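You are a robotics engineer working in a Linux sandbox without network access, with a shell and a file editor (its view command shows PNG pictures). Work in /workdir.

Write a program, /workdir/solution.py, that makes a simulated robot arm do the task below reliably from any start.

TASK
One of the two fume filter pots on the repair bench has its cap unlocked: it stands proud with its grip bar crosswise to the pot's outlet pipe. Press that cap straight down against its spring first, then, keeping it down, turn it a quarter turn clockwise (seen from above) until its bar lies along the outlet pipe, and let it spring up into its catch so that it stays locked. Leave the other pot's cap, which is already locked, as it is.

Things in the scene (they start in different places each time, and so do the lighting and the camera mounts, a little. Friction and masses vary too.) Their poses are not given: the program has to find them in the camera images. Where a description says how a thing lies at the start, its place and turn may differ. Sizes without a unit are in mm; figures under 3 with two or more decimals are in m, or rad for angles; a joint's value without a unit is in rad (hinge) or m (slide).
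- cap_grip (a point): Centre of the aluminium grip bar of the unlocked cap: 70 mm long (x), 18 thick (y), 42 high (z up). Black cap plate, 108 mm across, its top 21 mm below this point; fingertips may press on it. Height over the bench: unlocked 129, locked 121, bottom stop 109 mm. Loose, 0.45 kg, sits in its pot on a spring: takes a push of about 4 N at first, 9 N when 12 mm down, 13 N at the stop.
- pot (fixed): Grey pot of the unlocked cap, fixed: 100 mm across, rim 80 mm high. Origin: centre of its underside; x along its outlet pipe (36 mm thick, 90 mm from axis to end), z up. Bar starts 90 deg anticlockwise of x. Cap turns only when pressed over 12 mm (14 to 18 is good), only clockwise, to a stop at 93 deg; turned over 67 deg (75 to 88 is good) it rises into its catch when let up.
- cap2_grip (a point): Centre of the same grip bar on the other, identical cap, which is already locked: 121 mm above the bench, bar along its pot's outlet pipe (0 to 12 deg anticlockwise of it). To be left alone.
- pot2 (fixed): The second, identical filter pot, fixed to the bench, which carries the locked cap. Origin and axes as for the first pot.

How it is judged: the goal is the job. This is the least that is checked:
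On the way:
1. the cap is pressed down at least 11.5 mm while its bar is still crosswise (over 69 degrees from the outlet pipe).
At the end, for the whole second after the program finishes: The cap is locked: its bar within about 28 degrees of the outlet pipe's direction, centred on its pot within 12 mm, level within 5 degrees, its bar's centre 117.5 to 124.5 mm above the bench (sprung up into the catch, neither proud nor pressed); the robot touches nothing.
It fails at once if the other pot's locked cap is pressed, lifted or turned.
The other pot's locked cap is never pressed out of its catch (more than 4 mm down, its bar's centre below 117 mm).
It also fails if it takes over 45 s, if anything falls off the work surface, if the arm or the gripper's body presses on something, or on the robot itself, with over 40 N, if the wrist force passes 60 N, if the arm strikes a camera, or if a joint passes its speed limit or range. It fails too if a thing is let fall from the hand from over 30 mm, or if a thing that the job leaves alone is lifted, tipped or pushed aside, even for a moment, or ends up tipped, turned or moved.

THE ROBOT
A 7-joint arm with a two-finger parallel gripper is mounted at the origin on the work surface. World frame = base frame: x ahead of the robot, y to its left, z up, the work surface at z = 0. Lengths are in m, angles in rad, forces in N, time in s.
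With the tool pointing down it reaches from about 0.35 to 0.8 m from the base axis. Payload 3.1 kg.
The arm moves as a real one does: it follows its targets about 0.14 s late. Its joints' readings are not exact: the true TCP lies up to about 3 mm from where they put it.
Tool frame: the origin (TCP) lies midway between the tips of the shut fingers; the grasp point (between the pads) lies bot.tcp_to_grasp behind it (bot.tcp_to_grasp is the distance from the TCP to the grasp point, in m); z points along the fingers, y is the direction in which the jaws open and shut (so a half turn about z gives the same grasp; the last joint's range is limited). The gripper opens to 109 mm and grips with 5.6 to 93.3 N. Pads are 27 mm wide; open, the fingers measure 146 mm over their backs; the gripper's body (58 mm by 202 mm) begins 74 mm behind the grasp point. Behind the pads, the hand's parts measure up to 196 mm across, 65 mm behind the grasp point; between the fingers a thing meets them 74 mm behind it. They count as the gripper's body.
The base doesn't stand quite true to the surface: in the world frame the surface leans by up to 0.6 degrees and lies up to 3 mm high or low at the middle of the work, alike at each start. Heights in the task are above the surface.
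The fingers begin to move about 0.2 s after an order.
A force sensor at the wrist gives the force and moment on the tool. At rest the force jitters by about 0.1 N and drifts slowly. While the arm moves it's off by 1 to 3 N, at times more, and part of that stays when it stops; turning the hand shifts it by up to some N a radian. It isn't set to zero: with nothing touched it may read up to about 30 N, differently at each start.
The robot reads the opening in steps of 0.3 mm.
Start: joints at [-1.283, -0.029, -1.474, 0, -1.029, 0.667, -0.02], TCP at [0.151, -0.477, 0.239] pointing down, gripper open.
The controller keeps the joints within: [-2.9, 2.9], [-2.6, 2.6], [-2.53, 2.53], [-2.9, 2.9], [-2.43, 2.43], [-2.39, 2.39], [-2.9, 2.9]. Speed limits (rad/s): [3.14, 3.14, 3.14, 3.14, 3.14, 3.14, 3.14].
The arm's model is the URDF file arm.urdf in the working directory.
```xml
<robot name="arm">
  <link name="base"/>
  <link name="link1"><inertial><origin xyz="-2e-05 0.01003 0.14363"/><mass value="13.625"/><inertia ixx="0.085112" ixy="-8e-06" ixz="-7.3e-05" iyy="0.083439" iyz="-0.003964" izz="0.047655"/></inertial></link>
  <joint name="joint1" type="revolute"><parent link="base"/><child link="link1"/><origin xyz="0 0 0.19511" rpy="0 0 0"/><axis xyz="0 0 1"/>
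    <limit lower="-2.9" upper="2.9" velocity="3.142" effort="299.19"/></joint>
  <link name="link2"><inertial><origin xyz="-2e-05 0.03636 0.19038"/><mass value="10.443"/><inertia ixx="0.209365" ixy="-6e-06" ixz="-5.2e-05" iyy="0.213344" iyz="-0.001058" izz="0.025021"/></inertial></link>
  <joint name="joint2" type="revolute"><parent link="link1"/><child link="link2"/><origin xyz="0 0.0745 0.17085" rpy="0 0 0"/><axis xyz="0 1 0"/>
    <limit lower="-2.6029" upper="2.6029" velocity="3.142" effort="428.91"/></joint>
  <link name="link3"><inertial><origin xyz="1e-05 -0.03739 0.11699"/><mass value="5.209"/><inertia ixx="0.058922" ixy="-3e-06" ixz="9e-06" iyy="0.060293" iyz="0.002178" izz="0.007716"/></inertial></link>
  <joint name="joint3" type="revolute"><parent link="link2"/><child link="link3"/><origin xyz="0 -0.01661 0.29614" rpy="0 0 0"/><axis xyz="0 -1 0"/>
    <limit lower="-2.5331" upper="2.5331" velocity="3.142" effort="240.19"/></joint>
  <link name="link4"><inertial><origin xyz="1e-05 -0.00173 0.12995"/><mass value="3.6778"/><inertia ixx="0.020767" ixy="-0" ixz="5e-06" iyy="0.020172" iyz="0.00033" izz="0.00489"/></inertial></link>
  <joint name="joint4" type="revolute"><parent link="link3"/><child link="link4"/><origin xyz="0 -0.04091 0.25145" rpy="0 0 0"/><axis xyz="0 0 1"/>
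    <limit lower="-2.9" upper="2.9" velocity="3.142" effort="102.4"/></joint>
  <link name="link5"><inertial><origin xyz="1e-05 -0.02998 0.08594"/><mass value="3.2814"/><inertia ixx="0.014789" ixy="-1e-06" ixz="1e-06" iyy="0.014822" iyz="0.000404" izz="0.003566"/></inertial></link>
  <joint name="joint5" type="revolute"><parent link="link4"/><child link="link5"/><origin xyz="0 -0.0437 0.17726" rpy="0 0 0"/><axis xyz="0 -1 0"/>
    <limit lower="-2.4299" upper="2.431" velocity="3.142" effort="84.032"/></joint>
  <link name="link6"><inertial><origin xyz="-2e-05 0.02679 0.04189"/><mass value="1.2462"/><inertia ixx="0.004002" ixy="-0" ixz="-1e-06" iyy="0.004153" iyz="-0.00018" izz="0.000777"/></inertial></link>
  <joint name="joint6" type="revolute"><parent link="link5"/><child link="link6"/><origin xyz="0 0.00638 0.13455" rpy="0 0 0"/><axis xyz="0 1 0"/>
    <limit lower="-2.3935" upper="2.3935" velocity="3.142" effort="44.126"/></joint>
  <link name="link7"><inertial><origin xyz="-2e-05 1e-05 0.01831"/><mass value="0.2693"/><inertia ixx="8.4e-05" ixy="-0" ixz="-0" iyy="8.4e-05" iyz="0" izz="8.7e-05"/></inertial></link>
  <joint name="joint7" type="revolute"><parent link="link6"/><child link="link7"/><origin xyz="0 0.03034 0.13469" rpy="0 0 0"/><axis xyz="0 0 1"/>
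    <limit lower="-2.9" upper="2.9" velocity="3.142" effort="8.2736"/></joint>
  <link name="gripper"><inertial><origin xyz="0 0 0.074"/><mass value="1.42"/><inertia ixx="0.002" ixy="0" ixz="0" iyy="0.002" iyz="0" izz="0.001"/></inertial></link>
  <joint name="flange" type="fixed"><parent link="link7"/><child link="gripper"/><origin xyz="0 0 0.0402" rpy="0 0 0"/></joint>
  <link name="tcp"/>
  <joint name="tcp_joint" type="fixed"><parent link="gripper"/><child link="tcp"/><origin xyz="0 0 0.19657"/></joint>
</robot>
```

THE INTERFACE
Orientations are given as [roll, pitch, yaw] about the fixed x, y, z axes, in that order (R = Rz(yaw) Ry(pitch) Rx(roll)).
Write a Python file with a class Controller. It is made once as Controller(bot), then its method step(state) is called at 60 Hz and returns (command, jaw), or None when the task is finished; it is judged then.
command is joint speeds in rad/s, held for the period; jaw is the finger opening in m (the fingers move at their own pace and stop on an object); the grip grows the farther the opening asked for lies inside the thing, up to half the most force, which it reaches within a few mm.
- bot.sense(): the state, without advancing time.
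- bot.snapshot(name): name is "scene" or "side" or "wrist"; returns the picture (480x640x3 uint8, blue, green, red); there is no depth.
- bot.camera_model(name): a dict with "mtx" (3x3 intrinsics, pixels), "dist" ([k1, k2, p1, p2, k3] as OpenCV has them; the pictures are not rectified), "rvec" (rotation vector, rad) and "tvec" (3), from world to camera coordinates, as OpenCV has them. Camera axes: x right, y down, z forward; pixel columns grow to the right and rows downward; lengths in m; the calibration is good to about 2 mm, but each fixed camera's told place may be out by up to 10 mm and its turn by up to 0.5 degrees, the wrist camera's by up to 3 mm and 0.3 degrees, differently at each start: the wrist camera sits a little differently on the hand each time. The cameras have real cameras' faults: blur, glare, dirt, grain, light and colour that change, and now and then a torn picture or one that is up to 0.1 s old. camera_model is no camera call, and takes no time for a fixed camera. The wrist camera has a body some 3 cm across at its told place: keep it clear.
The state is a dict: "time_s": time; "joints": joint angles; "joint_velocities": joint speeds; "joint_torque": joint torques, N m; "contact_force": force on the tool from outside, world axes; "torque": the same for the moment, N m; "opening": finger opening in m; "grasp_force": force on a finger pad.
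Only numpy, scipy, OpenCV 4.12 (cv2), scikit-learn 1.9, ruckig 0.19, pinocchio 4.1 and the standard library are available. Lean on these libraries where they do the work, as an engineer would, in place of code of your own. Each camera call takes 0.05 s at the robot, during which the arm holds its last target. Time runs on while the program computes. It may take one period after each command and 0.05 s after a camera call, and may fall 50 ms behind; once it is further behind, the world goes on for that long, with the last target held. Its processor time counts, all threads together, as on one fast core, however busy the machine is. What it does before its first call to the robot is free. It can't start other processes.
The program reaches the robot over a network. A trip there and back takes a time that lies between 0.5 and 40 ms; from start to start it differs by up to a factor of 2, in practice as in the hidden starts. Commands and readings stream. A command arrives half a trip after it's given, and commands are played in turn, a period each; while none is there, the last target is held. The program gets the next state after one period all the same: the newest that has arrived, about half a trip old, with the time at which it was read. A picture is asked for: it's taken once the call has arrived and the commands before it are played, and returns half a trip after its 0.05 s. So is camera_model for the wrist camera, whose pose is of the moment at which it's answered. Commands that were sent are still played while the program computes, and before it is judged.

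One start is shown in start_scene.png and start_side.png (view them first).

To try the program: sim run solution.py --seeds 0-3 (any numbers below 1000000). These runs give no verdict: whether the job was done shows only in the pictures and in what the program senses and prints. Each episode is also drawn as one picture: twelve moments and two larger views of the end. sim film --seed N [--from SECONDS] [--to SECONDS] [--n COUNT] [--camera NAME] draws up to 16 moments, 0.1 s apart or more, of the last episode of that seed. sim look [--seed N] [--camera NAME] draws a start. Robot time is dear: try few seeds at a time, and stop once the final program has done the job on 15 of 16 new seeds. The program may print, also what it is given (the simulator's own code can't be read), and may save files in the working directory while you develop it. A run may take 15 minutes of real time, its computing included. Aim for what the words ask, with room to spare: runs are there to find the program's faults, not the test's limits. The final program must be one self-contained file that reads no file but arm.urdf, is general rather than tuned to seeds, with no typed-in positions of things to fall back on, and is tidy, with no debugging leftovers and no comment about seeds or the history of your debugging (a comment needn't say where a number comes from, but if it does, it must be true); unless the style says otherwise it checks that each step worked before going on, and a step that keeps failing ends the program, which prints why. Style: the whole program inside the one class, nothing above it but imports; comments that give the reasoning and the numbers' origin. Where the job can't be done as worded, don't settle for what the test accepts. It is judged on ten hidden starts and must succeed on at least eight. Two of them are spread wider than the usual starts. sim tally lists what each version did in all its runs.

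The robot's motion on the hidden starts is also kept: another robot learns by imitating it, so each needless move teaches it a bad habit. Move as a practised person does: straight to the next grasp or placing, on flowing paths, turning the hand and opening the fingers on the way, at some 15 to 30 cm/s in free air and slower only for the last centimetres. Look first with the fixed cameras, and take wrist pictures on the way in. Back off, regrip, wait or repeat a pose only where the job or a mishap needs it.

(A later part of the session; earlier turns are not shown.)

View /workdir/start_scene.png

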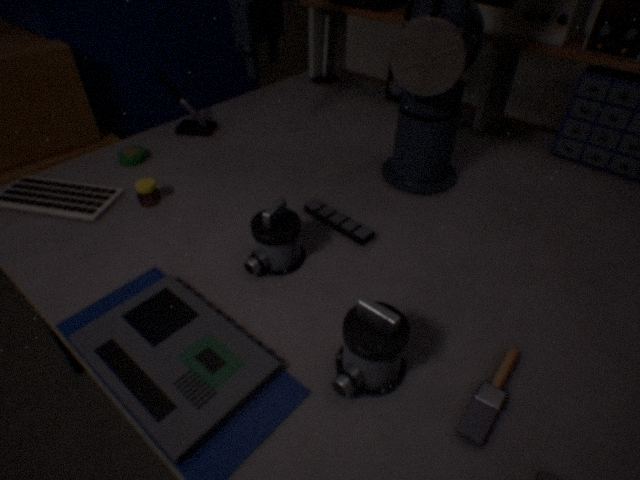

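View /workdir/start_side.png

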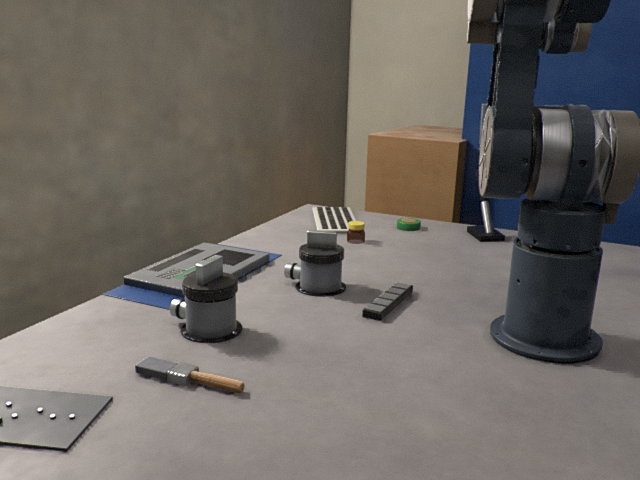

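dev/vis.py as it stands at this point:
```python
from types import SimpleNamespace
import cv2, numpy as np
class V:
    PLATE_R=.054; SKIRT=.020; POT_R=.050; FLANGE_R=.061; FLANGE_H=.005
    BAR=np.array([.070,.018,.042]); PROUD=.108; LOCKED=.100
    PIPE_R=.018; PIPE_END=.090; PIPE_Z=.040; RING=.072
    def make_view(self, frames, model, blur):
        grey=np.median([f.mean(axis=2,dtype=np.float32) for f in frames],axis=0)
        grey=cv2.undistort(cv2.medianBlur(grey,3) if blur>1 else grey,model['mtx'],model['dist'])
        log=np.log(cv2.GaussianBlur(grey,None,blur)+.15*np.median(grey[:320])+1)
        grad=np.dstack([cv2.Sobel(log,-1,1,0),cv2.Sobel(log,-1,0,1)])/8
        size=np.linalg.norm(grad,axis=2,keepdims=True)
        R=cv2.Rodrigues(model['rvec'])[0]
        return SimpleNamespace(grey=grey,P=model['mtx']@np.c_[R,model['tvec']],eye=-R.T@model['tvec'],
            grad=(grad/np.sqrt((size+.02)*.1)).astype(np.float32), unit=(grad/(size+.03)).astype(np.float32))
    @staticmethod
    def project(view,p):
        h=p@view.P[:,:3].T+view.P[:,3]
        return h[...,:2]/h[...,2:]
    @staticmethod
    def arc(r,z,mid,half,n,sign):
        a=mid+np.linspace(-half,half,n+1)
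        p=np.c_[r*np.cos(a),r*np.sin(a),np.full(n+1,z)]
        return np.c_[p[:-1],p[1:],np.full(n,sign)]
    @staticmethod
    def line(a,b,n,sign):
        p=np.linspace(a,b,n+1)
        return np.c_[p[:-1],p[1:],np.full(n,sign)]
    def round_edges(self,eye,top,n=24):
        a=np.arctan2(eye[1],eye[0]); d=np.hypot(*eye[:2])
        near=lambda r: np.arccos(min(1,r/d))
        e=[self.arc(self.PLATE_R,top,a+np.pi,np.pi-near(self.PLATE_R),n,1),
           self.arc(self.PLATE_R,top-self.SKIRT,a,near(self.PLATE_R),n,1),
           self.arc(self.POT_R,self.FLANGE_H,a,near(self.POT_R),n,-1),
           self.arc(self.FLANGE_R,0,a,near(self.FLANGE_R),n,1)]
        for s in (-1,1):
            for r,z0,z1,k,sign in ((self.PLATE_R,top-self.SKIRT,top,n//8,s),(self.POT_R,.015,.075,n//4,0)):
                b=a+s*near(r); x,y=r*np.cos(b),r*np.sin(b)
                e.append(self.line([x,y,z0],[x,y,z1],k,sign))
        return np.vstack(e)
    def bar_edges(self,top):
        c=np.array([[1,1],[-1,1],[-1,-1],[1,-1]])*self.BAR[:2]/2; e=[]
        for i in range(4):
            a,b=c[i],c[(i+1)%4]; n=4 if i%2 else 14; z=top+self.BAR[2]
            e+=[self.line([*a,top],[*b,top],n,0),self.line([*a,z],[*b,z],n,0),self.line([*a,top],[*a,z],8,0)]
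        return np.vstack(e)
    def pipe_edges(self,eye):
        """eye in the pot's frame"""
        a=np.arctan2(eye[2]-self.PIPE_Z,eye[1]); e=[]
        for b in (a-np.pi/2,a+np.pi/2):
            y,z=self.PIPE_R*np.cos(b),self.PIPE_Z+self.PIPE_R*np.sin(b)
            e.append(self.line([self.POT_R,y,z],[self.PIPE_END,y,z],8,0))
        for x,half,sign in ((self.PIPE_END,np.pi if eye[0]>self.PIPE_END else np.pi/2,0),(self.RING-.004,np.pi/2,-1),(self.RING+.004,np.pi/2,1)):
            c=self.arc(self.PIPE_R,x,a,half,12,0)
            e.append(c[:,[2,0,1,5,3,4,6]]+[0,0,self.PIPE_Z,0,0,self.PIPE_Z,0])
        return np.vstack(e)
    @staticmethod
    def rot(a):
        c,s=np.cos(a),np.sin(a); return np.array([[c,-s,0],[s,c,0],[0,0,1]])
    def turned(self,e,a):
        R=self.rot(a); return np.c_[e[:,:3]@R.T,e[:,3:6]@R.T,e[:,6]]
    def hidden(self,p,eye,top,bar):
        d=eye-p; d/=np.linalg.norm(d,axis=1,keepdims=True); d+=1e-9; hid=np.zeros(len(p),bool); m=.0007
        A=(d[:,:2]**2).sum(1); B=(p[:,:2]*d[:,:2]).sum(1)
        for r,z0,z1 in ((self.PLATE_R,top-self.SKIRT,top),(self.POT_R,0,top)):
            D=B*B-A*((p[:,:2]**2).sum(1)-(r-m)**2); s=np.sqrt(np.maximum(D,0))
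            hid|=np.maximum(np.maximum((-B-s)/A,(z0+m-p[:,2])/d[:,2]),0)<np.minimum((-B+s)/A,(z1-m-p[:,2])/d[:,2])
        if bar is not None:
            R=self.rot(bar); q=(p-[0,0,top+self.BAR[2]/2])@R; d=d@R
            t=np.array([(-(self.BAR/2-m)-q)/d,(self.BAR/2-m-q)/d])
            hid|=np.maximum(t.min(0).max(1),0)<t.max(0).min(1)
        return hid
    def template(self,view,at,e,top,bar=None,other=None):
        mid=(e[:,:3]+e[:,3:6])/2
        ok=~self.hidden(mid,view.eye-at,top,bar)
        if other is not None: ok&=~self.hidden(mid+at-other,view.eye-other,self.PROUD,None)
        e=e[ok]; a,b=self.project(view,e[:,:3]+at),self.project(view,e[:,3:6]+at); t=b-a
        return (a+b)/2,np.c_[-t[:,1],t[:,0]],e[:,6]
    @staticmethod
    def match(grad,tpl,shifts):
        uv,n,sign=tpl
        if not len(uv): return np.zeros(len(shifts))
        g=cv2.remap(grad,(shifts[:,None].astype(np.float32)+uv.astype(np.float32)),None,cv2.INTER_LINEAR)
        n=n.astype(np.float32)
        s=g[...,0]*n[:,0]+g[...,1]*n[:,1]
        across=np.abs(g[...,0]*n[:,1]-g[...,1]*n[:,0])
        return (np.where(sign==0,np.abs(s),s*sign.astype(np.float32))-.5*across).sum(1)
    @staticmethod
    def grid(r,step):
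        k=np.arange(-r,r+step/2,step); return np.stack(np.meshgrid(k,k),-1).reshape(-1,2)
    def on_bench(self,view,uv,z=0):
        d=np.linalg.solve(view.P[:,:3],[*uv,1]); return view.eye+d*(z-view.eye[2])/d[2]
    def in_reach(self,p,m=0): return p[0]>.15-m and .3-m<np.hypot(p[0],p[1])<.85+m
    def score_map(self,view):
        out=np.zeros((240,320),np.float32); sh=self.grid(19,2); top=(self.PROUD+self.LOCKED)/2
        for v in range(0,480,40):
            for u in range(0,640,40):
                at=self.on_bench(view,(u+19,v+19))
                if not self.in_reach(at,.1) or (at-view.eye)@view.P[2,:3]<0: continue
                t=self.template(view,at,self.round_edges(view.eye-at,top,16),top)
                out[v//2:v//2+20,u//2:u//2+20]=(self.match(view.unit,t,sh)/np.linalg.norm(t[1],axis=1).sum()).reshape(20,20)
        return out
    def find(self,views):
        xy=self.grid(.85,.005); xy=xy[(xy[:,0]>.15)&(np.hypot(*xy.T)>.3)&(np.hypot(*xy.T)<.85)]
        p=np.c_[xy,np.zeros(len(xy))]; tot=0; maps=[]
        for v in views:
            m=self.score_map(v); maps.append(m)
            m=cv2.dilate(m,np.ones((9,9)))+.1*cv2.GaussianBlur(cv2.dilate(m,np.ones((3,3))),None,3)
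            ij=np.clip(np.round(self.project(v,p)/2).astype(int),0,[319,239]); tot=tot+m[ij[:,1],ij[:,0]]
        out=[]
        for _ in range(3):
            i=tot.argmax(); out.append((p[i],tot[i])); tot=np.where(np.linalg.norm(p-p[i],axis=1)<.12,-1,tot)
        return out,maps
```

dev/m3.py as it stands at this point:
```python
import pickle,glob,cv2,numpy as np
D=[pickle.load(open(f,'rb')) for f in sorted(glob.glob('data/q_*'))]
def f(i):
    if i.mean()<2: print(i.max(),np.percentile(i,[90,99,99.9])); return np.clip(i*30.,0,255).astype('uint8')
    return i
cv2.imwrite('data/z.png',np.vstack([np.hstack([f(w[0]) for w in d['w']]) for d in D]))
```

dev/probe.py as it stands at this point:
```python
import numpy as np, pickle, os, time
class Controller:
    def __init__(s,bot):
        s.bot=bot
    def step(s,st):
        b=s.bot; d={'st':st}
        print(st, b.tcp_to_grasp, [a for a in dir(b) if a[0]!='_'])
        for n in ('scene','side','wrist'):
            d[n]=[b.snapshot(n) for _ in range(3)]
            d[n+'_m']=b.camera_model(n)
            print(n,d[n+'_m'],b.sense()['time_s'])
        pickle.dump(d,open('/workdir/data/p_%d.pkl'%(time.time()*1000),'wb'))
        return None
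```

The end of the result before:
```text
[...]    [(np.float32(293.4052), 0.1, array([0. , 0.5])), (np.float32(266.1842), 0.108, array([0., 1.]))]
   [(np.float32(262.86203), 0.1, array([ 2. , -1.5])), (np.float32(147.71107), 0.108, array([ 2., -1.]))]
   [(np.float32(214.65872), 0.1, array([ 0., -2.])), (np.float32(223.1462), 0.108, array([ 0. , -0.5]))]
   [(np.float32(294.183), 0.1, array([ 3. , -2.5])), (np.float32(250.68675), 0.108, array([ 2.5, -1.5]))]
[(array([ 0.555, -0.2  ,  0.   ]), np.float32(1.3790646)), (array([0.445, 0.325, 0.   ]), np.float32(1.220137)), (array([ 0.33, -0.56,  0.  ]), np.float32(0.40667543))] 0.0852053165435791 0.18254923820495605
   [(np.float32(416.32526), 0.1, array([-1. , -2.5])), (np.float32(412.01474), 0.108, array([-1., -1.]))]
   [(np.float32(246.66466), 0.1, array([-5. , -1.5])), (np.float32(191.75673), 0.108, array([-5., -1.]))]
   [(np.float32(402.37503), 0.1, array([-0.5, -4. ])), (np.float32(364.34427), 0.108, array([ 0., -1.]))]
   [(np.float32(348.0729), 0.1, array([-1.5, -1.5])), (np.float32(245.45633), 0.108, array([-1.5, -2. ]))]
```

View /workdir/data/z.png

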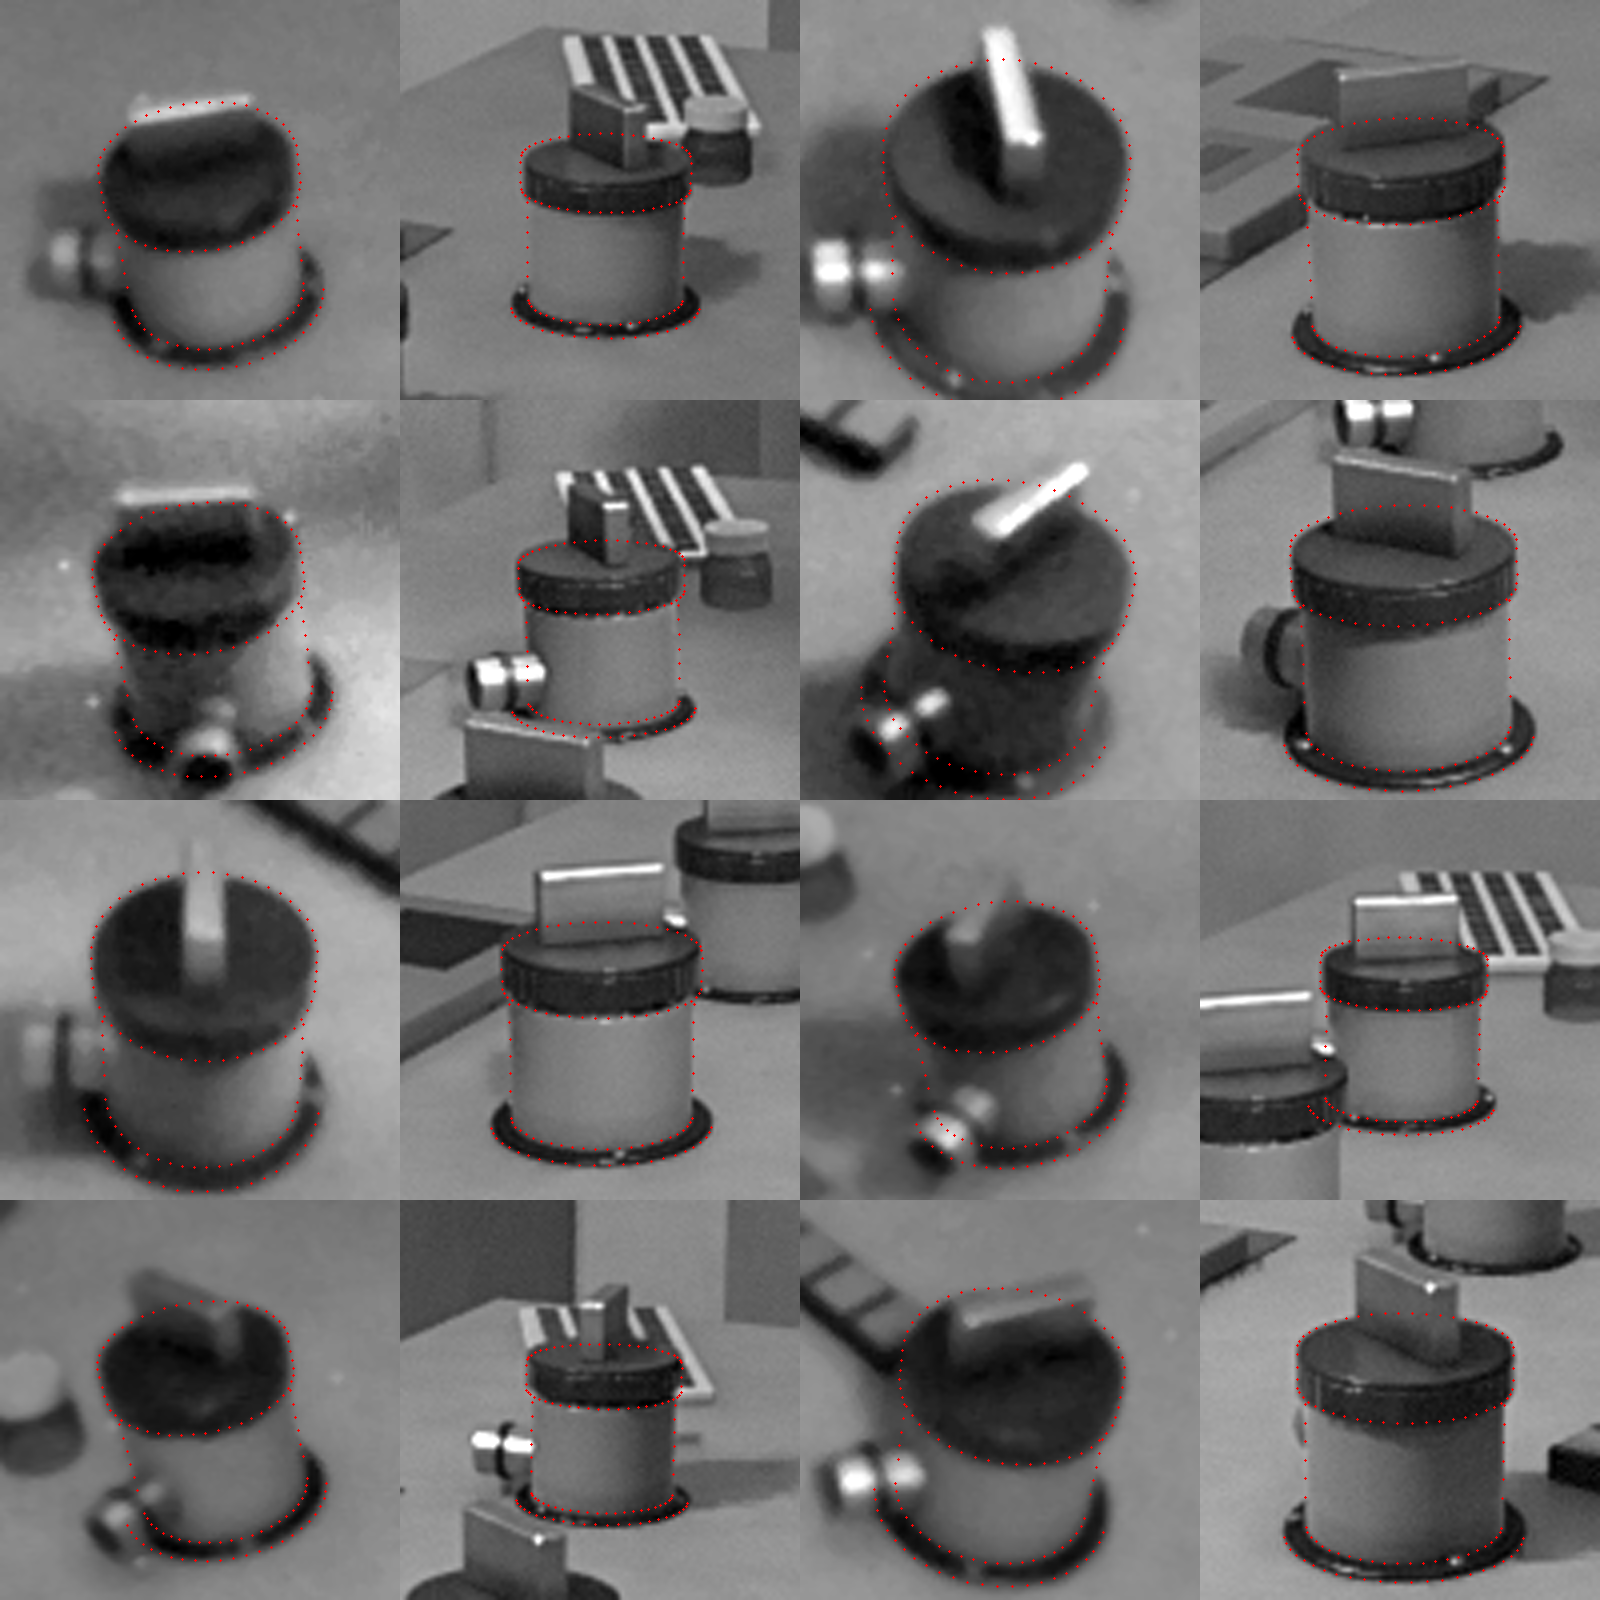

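```bash
cd /workdir; sed -i "s/print(st, b.tcp.*//; s/print(n,d.*/pass/; s/for n in ('scene','side','wrist')/for n in ('scene','side')/; s/        return None/        print('wrist',b.snapshot('wrist').mean()); return None/" dev/probe.py; sim run dev/probe.py --seeds 10-25 | grep wrist\ 
python - <<'E'
s=open('dev/vis.py').read()
s=s.replace("self.arc(self.PLATE_R,top-self.SKIRT,a,near(self.PLATE_R),n,1),","self.arc(self.PLATE_R,self.BAND+self.BK*(top-.1),a,near(self.PLATE_R),n,1),\n           self.arc(self.PLATE_R,top,a,near(self.PLATE_R),n,0),")
s=s.replace("PLATE_R=.054;","BAND=.08; BK=0; PLATE_R=.054;")
s+='''
    def survey_pot(self,views,at,other):
        res={}
        angles=np.radians(np.arange(0,360,5)); near=self.grid(1,1); fine=self.grid(2,.5); sh=self.grid(14,1); base=[]
        for v in views:
            m=self.match(v.grad,self.template(v,at,self.round_edges(v.eye-at,.104),.104,None,other),sh); base.append(sh[m.argmax()])
        for top in (self.PROUD,self.LOCKED):
            bar=self.bar_edges(top); sc=np.zeros(36); shifts=np.zeros((36,2,2))
            for k,(v,b) in enumerate(zip(views,base)):
                r=self.match(v.grad,self.template(v,at,self.round_edges(v.eye-at,top),top,None,other),b+fine)
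                for i,a in enumerate(angles[:36]):
                    m=r+self.match(v.grad,self.template(v,at,self.turned(bar,a),top,a,other),b+fine); sc[i]+=m.max(); shifts[i,k]=b+fine[m.argmax()]
            res[top]=(sc,shifts)
        top=max(res,key=lambda t:res[t][0].max()); i=res[top][0].argmax(); shifts=res[top][1][i]
        pipe=np.array([sum(self.match(v.grad,self.template(v,at,self.turned(self.pipe_edges((v.eye-at)@self.rot(a)),a),top,None,other),b+near*.5).max() for v,b in zip(views,shifts)) for a in angles])
        return SimpleNamespace(at=at,top=top,bar=angles[i],pipe=angles[pipe.argmax()],shifts=shifts,res=res,ps=pipe)
'''
open('dev/vis.py','w').write(s)
E
cat > dev/t2.py <<'E'
import pickle,glob,cv2,numpy as np,time,sys
sys.path.insert(0,'dev'); from vis import V
np.set_printoptions(precision=3,suppress=True,linewidth=200)
D=[pickle.load(open(f,'rb')) for f in sorted(glob.glob('data/p_*'))]
s=V(); rows=[]; A=[]
for d in D:
    vs=[s.make_view(d['scene'],d['scene_m'],1.2),s.make_view(d['side'],d['side_m'],1.)]
    c,maps=s.find(vs); row=[]; print([round(float(k[1]),2) for k in c])
    for j,(at,_) in enumerate(c[:2]):
        p=s.survey_pot(vs,at,c[1-j][0]); A.append((vs,p)); top=p.top
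        print('  ',at,top,int(p.res[.108][0].max()-p.res[.1][0].max()),np.degrees([p.bar,p.pipe,(p.bar-p.pipe)%np.pi]),int(p.ps.max()),int(np.roll(p.ps,-p.ps.argmax())[9:-9].max()))
        for v,sh in zip(vs,p.shifts):
            uv=s.project(v,at+[0,0,.07])+sh; o=uv.astype(int)-55
            im=cv2.getRectSubPix(v.grey,(110,110),tuple(o+54.5)); im=np.clip(im/np.median(im)*120,0,255).astype('uint8')
            im=cv2.cvtColor(cv2.resize(im,None,fx=4,fy=4,interpolation=cv2.INTER_CUBIC),8)
            e=np.vstack([s.round_edges(v.eye-at,top),s.turned(s.bar_edges(top),p.bar),s.turned(s.pipe_edges((v.eye-at)@s.rot(p.pipe)),p.pipe)])
            for q in s.template(v,at,e,top,p.bar)[0]: cv2.circle(im,tuple(((q+sh-o+.5)*4).astype(int)),1,(0,0,255),-1)
            row.append(im)
    rows.append(np.hstack(row))
cv2.imwrite('data/z.png',np.vstack(rows[6:10]))
def tot(sel):
    t=0
    for vs,p in A:
        if sel and p.top!=sel: continue
        for v,sh in zip(vs,p.shifts):
            at=p.at;top=p.top
            e=np.vstack([s.round_edges(v.eye-at,top),s.turned(s.bar_edges(top),p.bar),s.turned(s.pipe_edges((v.eye-at)@s.rot(p.pipe)),p.pipe)])
            t+=s.match(v.grad,s.template(v,at,e,top,p.bar),sh+s.grid(1.5,.5)).max()
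    return t
for it in range(2):
  for n,st,sel in (('BAND',.001,.1),('BK',.125,.108),('FLANGE_R',.001,0),('FLANGE_H',.001,0),('PIPE_Z',.001,0),('RING',.001,0)):
    v0=getattr(s,n); r=[]
    for k in range(-5,6): setattr(s,n,v0+k*st); r.append(tot(sel))
    setattr(s,n,v0+(np.argmax(r)-5)*st); print(n,getattr(s,n),(np.array(r)-max(r)).astype(int))
E
python dev/t2.py
```

View /workdir/data/z.png

```text
    wrist 115.09638671875
    wrist 125.37570095486112
    wrist 9.548611111111112e-05
    wrist 95.1286740451389
    wrist 82.65702799479166
    wrist 114.07557942708333
    wrist 95.07107096354167
    wrist 5.746283637152778
    wrist 0.2292599826388889
    wrist 0.010974392361111111
    wrist 0.00013237847222222223
    wrist 0.00024305555555555555
    wrist 0.00023546006944444444
    wrist 173.4102094184028
    wrist 164.97784939236112
    wrist 43.714029947916664
[1.19, 1.04, 0.53]
   [ 0.575 -0.11   0.   ] 0.1 -165 [145.  10. 135.] 57 52
   [0.6   0.205 0.   ] 0.1 -46 [ 45. 325.  80.] 79 52
[1.03, 0.89, 0.35]
   [ 0.59  -0.165  0.   ] 0.1 -76 [135.  70.  65.] 90 67
   [0.445 0.255 0.   ] 0.1 -178 [175. 355.   0.] 124 67
[1.39, 1.12, 0.41]
   [0.565 0.11  0.   ] 0.1 -55 [40.  0. 40.] 85 45
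   [ 0.605 -0.165  0.   ] 0.1 -124 [ 35.  50. 165.] 59 43
[1.19, 1.14, 0.56]
   [ 0.59 -0.27  0.  ] 0.1 -7 [95. 35. 60.] 84 55
   [0.44  0.205 0.   ] 0.1 -163 [150. 330.   0.] 59 55
[1.19, 0.86, 0.39]
   [ 0.49 -0.15  0.  ] 0.1 -89 [155. 335. 180.] 90 74
   [0.605 0.23  0.   ] 0.108 28 [45.  0. 45.] 93 64
[0.95, 0.89, 0.41]
   [ 0.41 -0.25  0.  ] 0.1 -12 [70. 25. 45.] 89 67
   [0.55 0.14 0.  ] 0.1 -180 [135.   0. 135.] 101 58
[1.07, 1.06, 0.41]
   [ 0.54  -0.195  0.   ] 0.1 -71 [150.  65.  85.] 72 61
   [0.595 0.165 0.   ] 0.108 23 [ 40. 315.  85.] 74 67
[1.27, 1.2, 0.38]
   [0.555 0.135 0.   ] 0.1 -172 [135. 355. 140.] 78 50
   [ 0.49 -0.23  0.  ] 0.1 -53 [60. 25. 35.] 80 59
[1.1, 0.99, 0.47]
   [ 0.46 -0.3   0.  ] 0.108 4 [ 55. 335.  80.] 78 62
   [0.4  0.35 0.  ] 0.1 -79 [145. 325.   0.] 74 54
[1.33, 1.11, 0.34]
   [0.555 0.07  0.   ] 0.1 -45 [ 55. 330.  85.] 83 53
   [ 0.49  -0.245  0.   ] 0.1 -83 [40. 40.  0.] 102 55
[1.02, 1.0, 0.47]
   [ 0.49  -0.095  0.   ] 0.1 -56 [125.  60.  65.] 88 48
   [0.525 0.1   0.   ] 0.1 -180 [ 30.  40. 170.] 120 80
[1.06, 0.99, 0.42]
   [ 0.495 -0.285  0.   ] 0.1 -141 [20. 15.  5.] 97 74
   [0.515 0.195 0.   ] 0.1 -27 [ 40.  70. 150.] 77 74
[1.25, 0.95, 0.41]
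   [ 0.515 -0.255  0.   ] 0.1 -104 [20. 10. 10.] 81 61
   [0.535 0.18  0.   ] 0.1 -50 [ 75. 355.  80.] 92 57
[0.85, 0.84, 0.48]
   [0.66  0.295 0.   ] 0.1 -125 [ 40.  45. 175.] 141 61
   [ 0.485 -0.125  0.   ] 0.1 -44 [75. 40. 35.] 64 43
[1.19, 0.92, 0.44]
   [ 0.54  -0.195  0.   ] 0.1 -50 [55. 55.  0.] 66 56
   [0.585 0.155 0.   ] 0.1 -196 [15. 10.  5.] 117 67
[0.98, 0.83, 0.49]
   [ 0.57  -0.195  0.   ] 0.1 -43 [90.  5. 85.] 96 78
   [0.585 0.105 0.   ] 0.108 1 [60. 55.  5.] 168 71
[1.14, 0.99, 0.46]
   [0.525 0.33  0.   ] 0.1 -223 [10.  5.  5.] 140 73
   [ 0.595 -0.145  0.   ] 0.1 -16 [ 50.  65. 165.] 60 50
[1.24, 1.03, 0.39]
   [ 0.49 -0.2   0.  ] 0.1 -172 [165.  10. 155.] 64 53
   [0.58  0.205 0.   ] 0.1 -38 [ 50.  65. 165.] 64 59
[0.9, 0.84, 0.35]
   [0.535 0.19  0.   ] 0.1 -121 [ 35.  40. 175.] 115 78
   [ 0.58  -0.025  0.   ] 0.1 -97 [105.  15.  90.] 62 43
[1.21, 1.03, 0.45]
   [ 0.555 -0.085  0.   ] 0.1 -177 [155.  55. 100.] 85 59
   [0.49  0.205 0.   ] 0.1 -22 [ 45. 325.  80.] 74 71
[0.97, 0.91, 0.4]
   [0.455 0.095 0.   ] 0.1 -147 [140. 320.   0.] 85 68
   [ 0.51  -0.125  0.   ] 0.1 -42 [95. 30. 65.] 65 40
[1.13, 1.01, 0.51]
   [ 0.405 -0.21   0.   ] 0.1 -143 [35. 30.  5.] 94 92
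   [0.555 0.005 0.   ] 0.1 -35 [75. 15. 60.] 117 94
BAND 0.08 [-1583 -1106  -685  -351  -113     0   -24  -172  -430  -764 -1145]
BK 0.375 [-263 -229 -186 -139  -92  -53  -26   -9    0   -1   -6]
FLANGE_R 0.062 [-2246 -1619 -1075  -642  -300   -83     0   -35  -169  -380  -647]
FLANGE_H 0.008 [-2612 -1954 -1409  -974  -592  -314  -135   -40     0    -3   -62]
PIPE_Z 0.037 [ -33   -5    0   -4  -50 -132 -225 -351 -479 -605 -730]
RING 0.072 [-453 -337 -191  -60   -2    0  -44 -134 -212 -258 -278]
BAND 0.081 [-1643 -1167  -742  -396  -147   -11     0  -116  -340  -669 -1054]
BK 0.375 [-108  -66  -38  -17   -2    0   -8  -30  -56  -85 -114]
FLANGE_R 0.062 [-1314  -829  -442  -174   -22     0   -90  -255  -502  -805 -1145]
FLANGE_H 0.008 [-1031  -647  -371  -180   -56     0    -3   -59  -155  -275  -409]
PIPE_Z 0.037 [-211 -147  -88  -41  -12    0   -2  -42 -117 -209 -329]
RING 0.072 [-450 -332 -189  -61   -1    0  -45 -135 -214 -259 -284]
```

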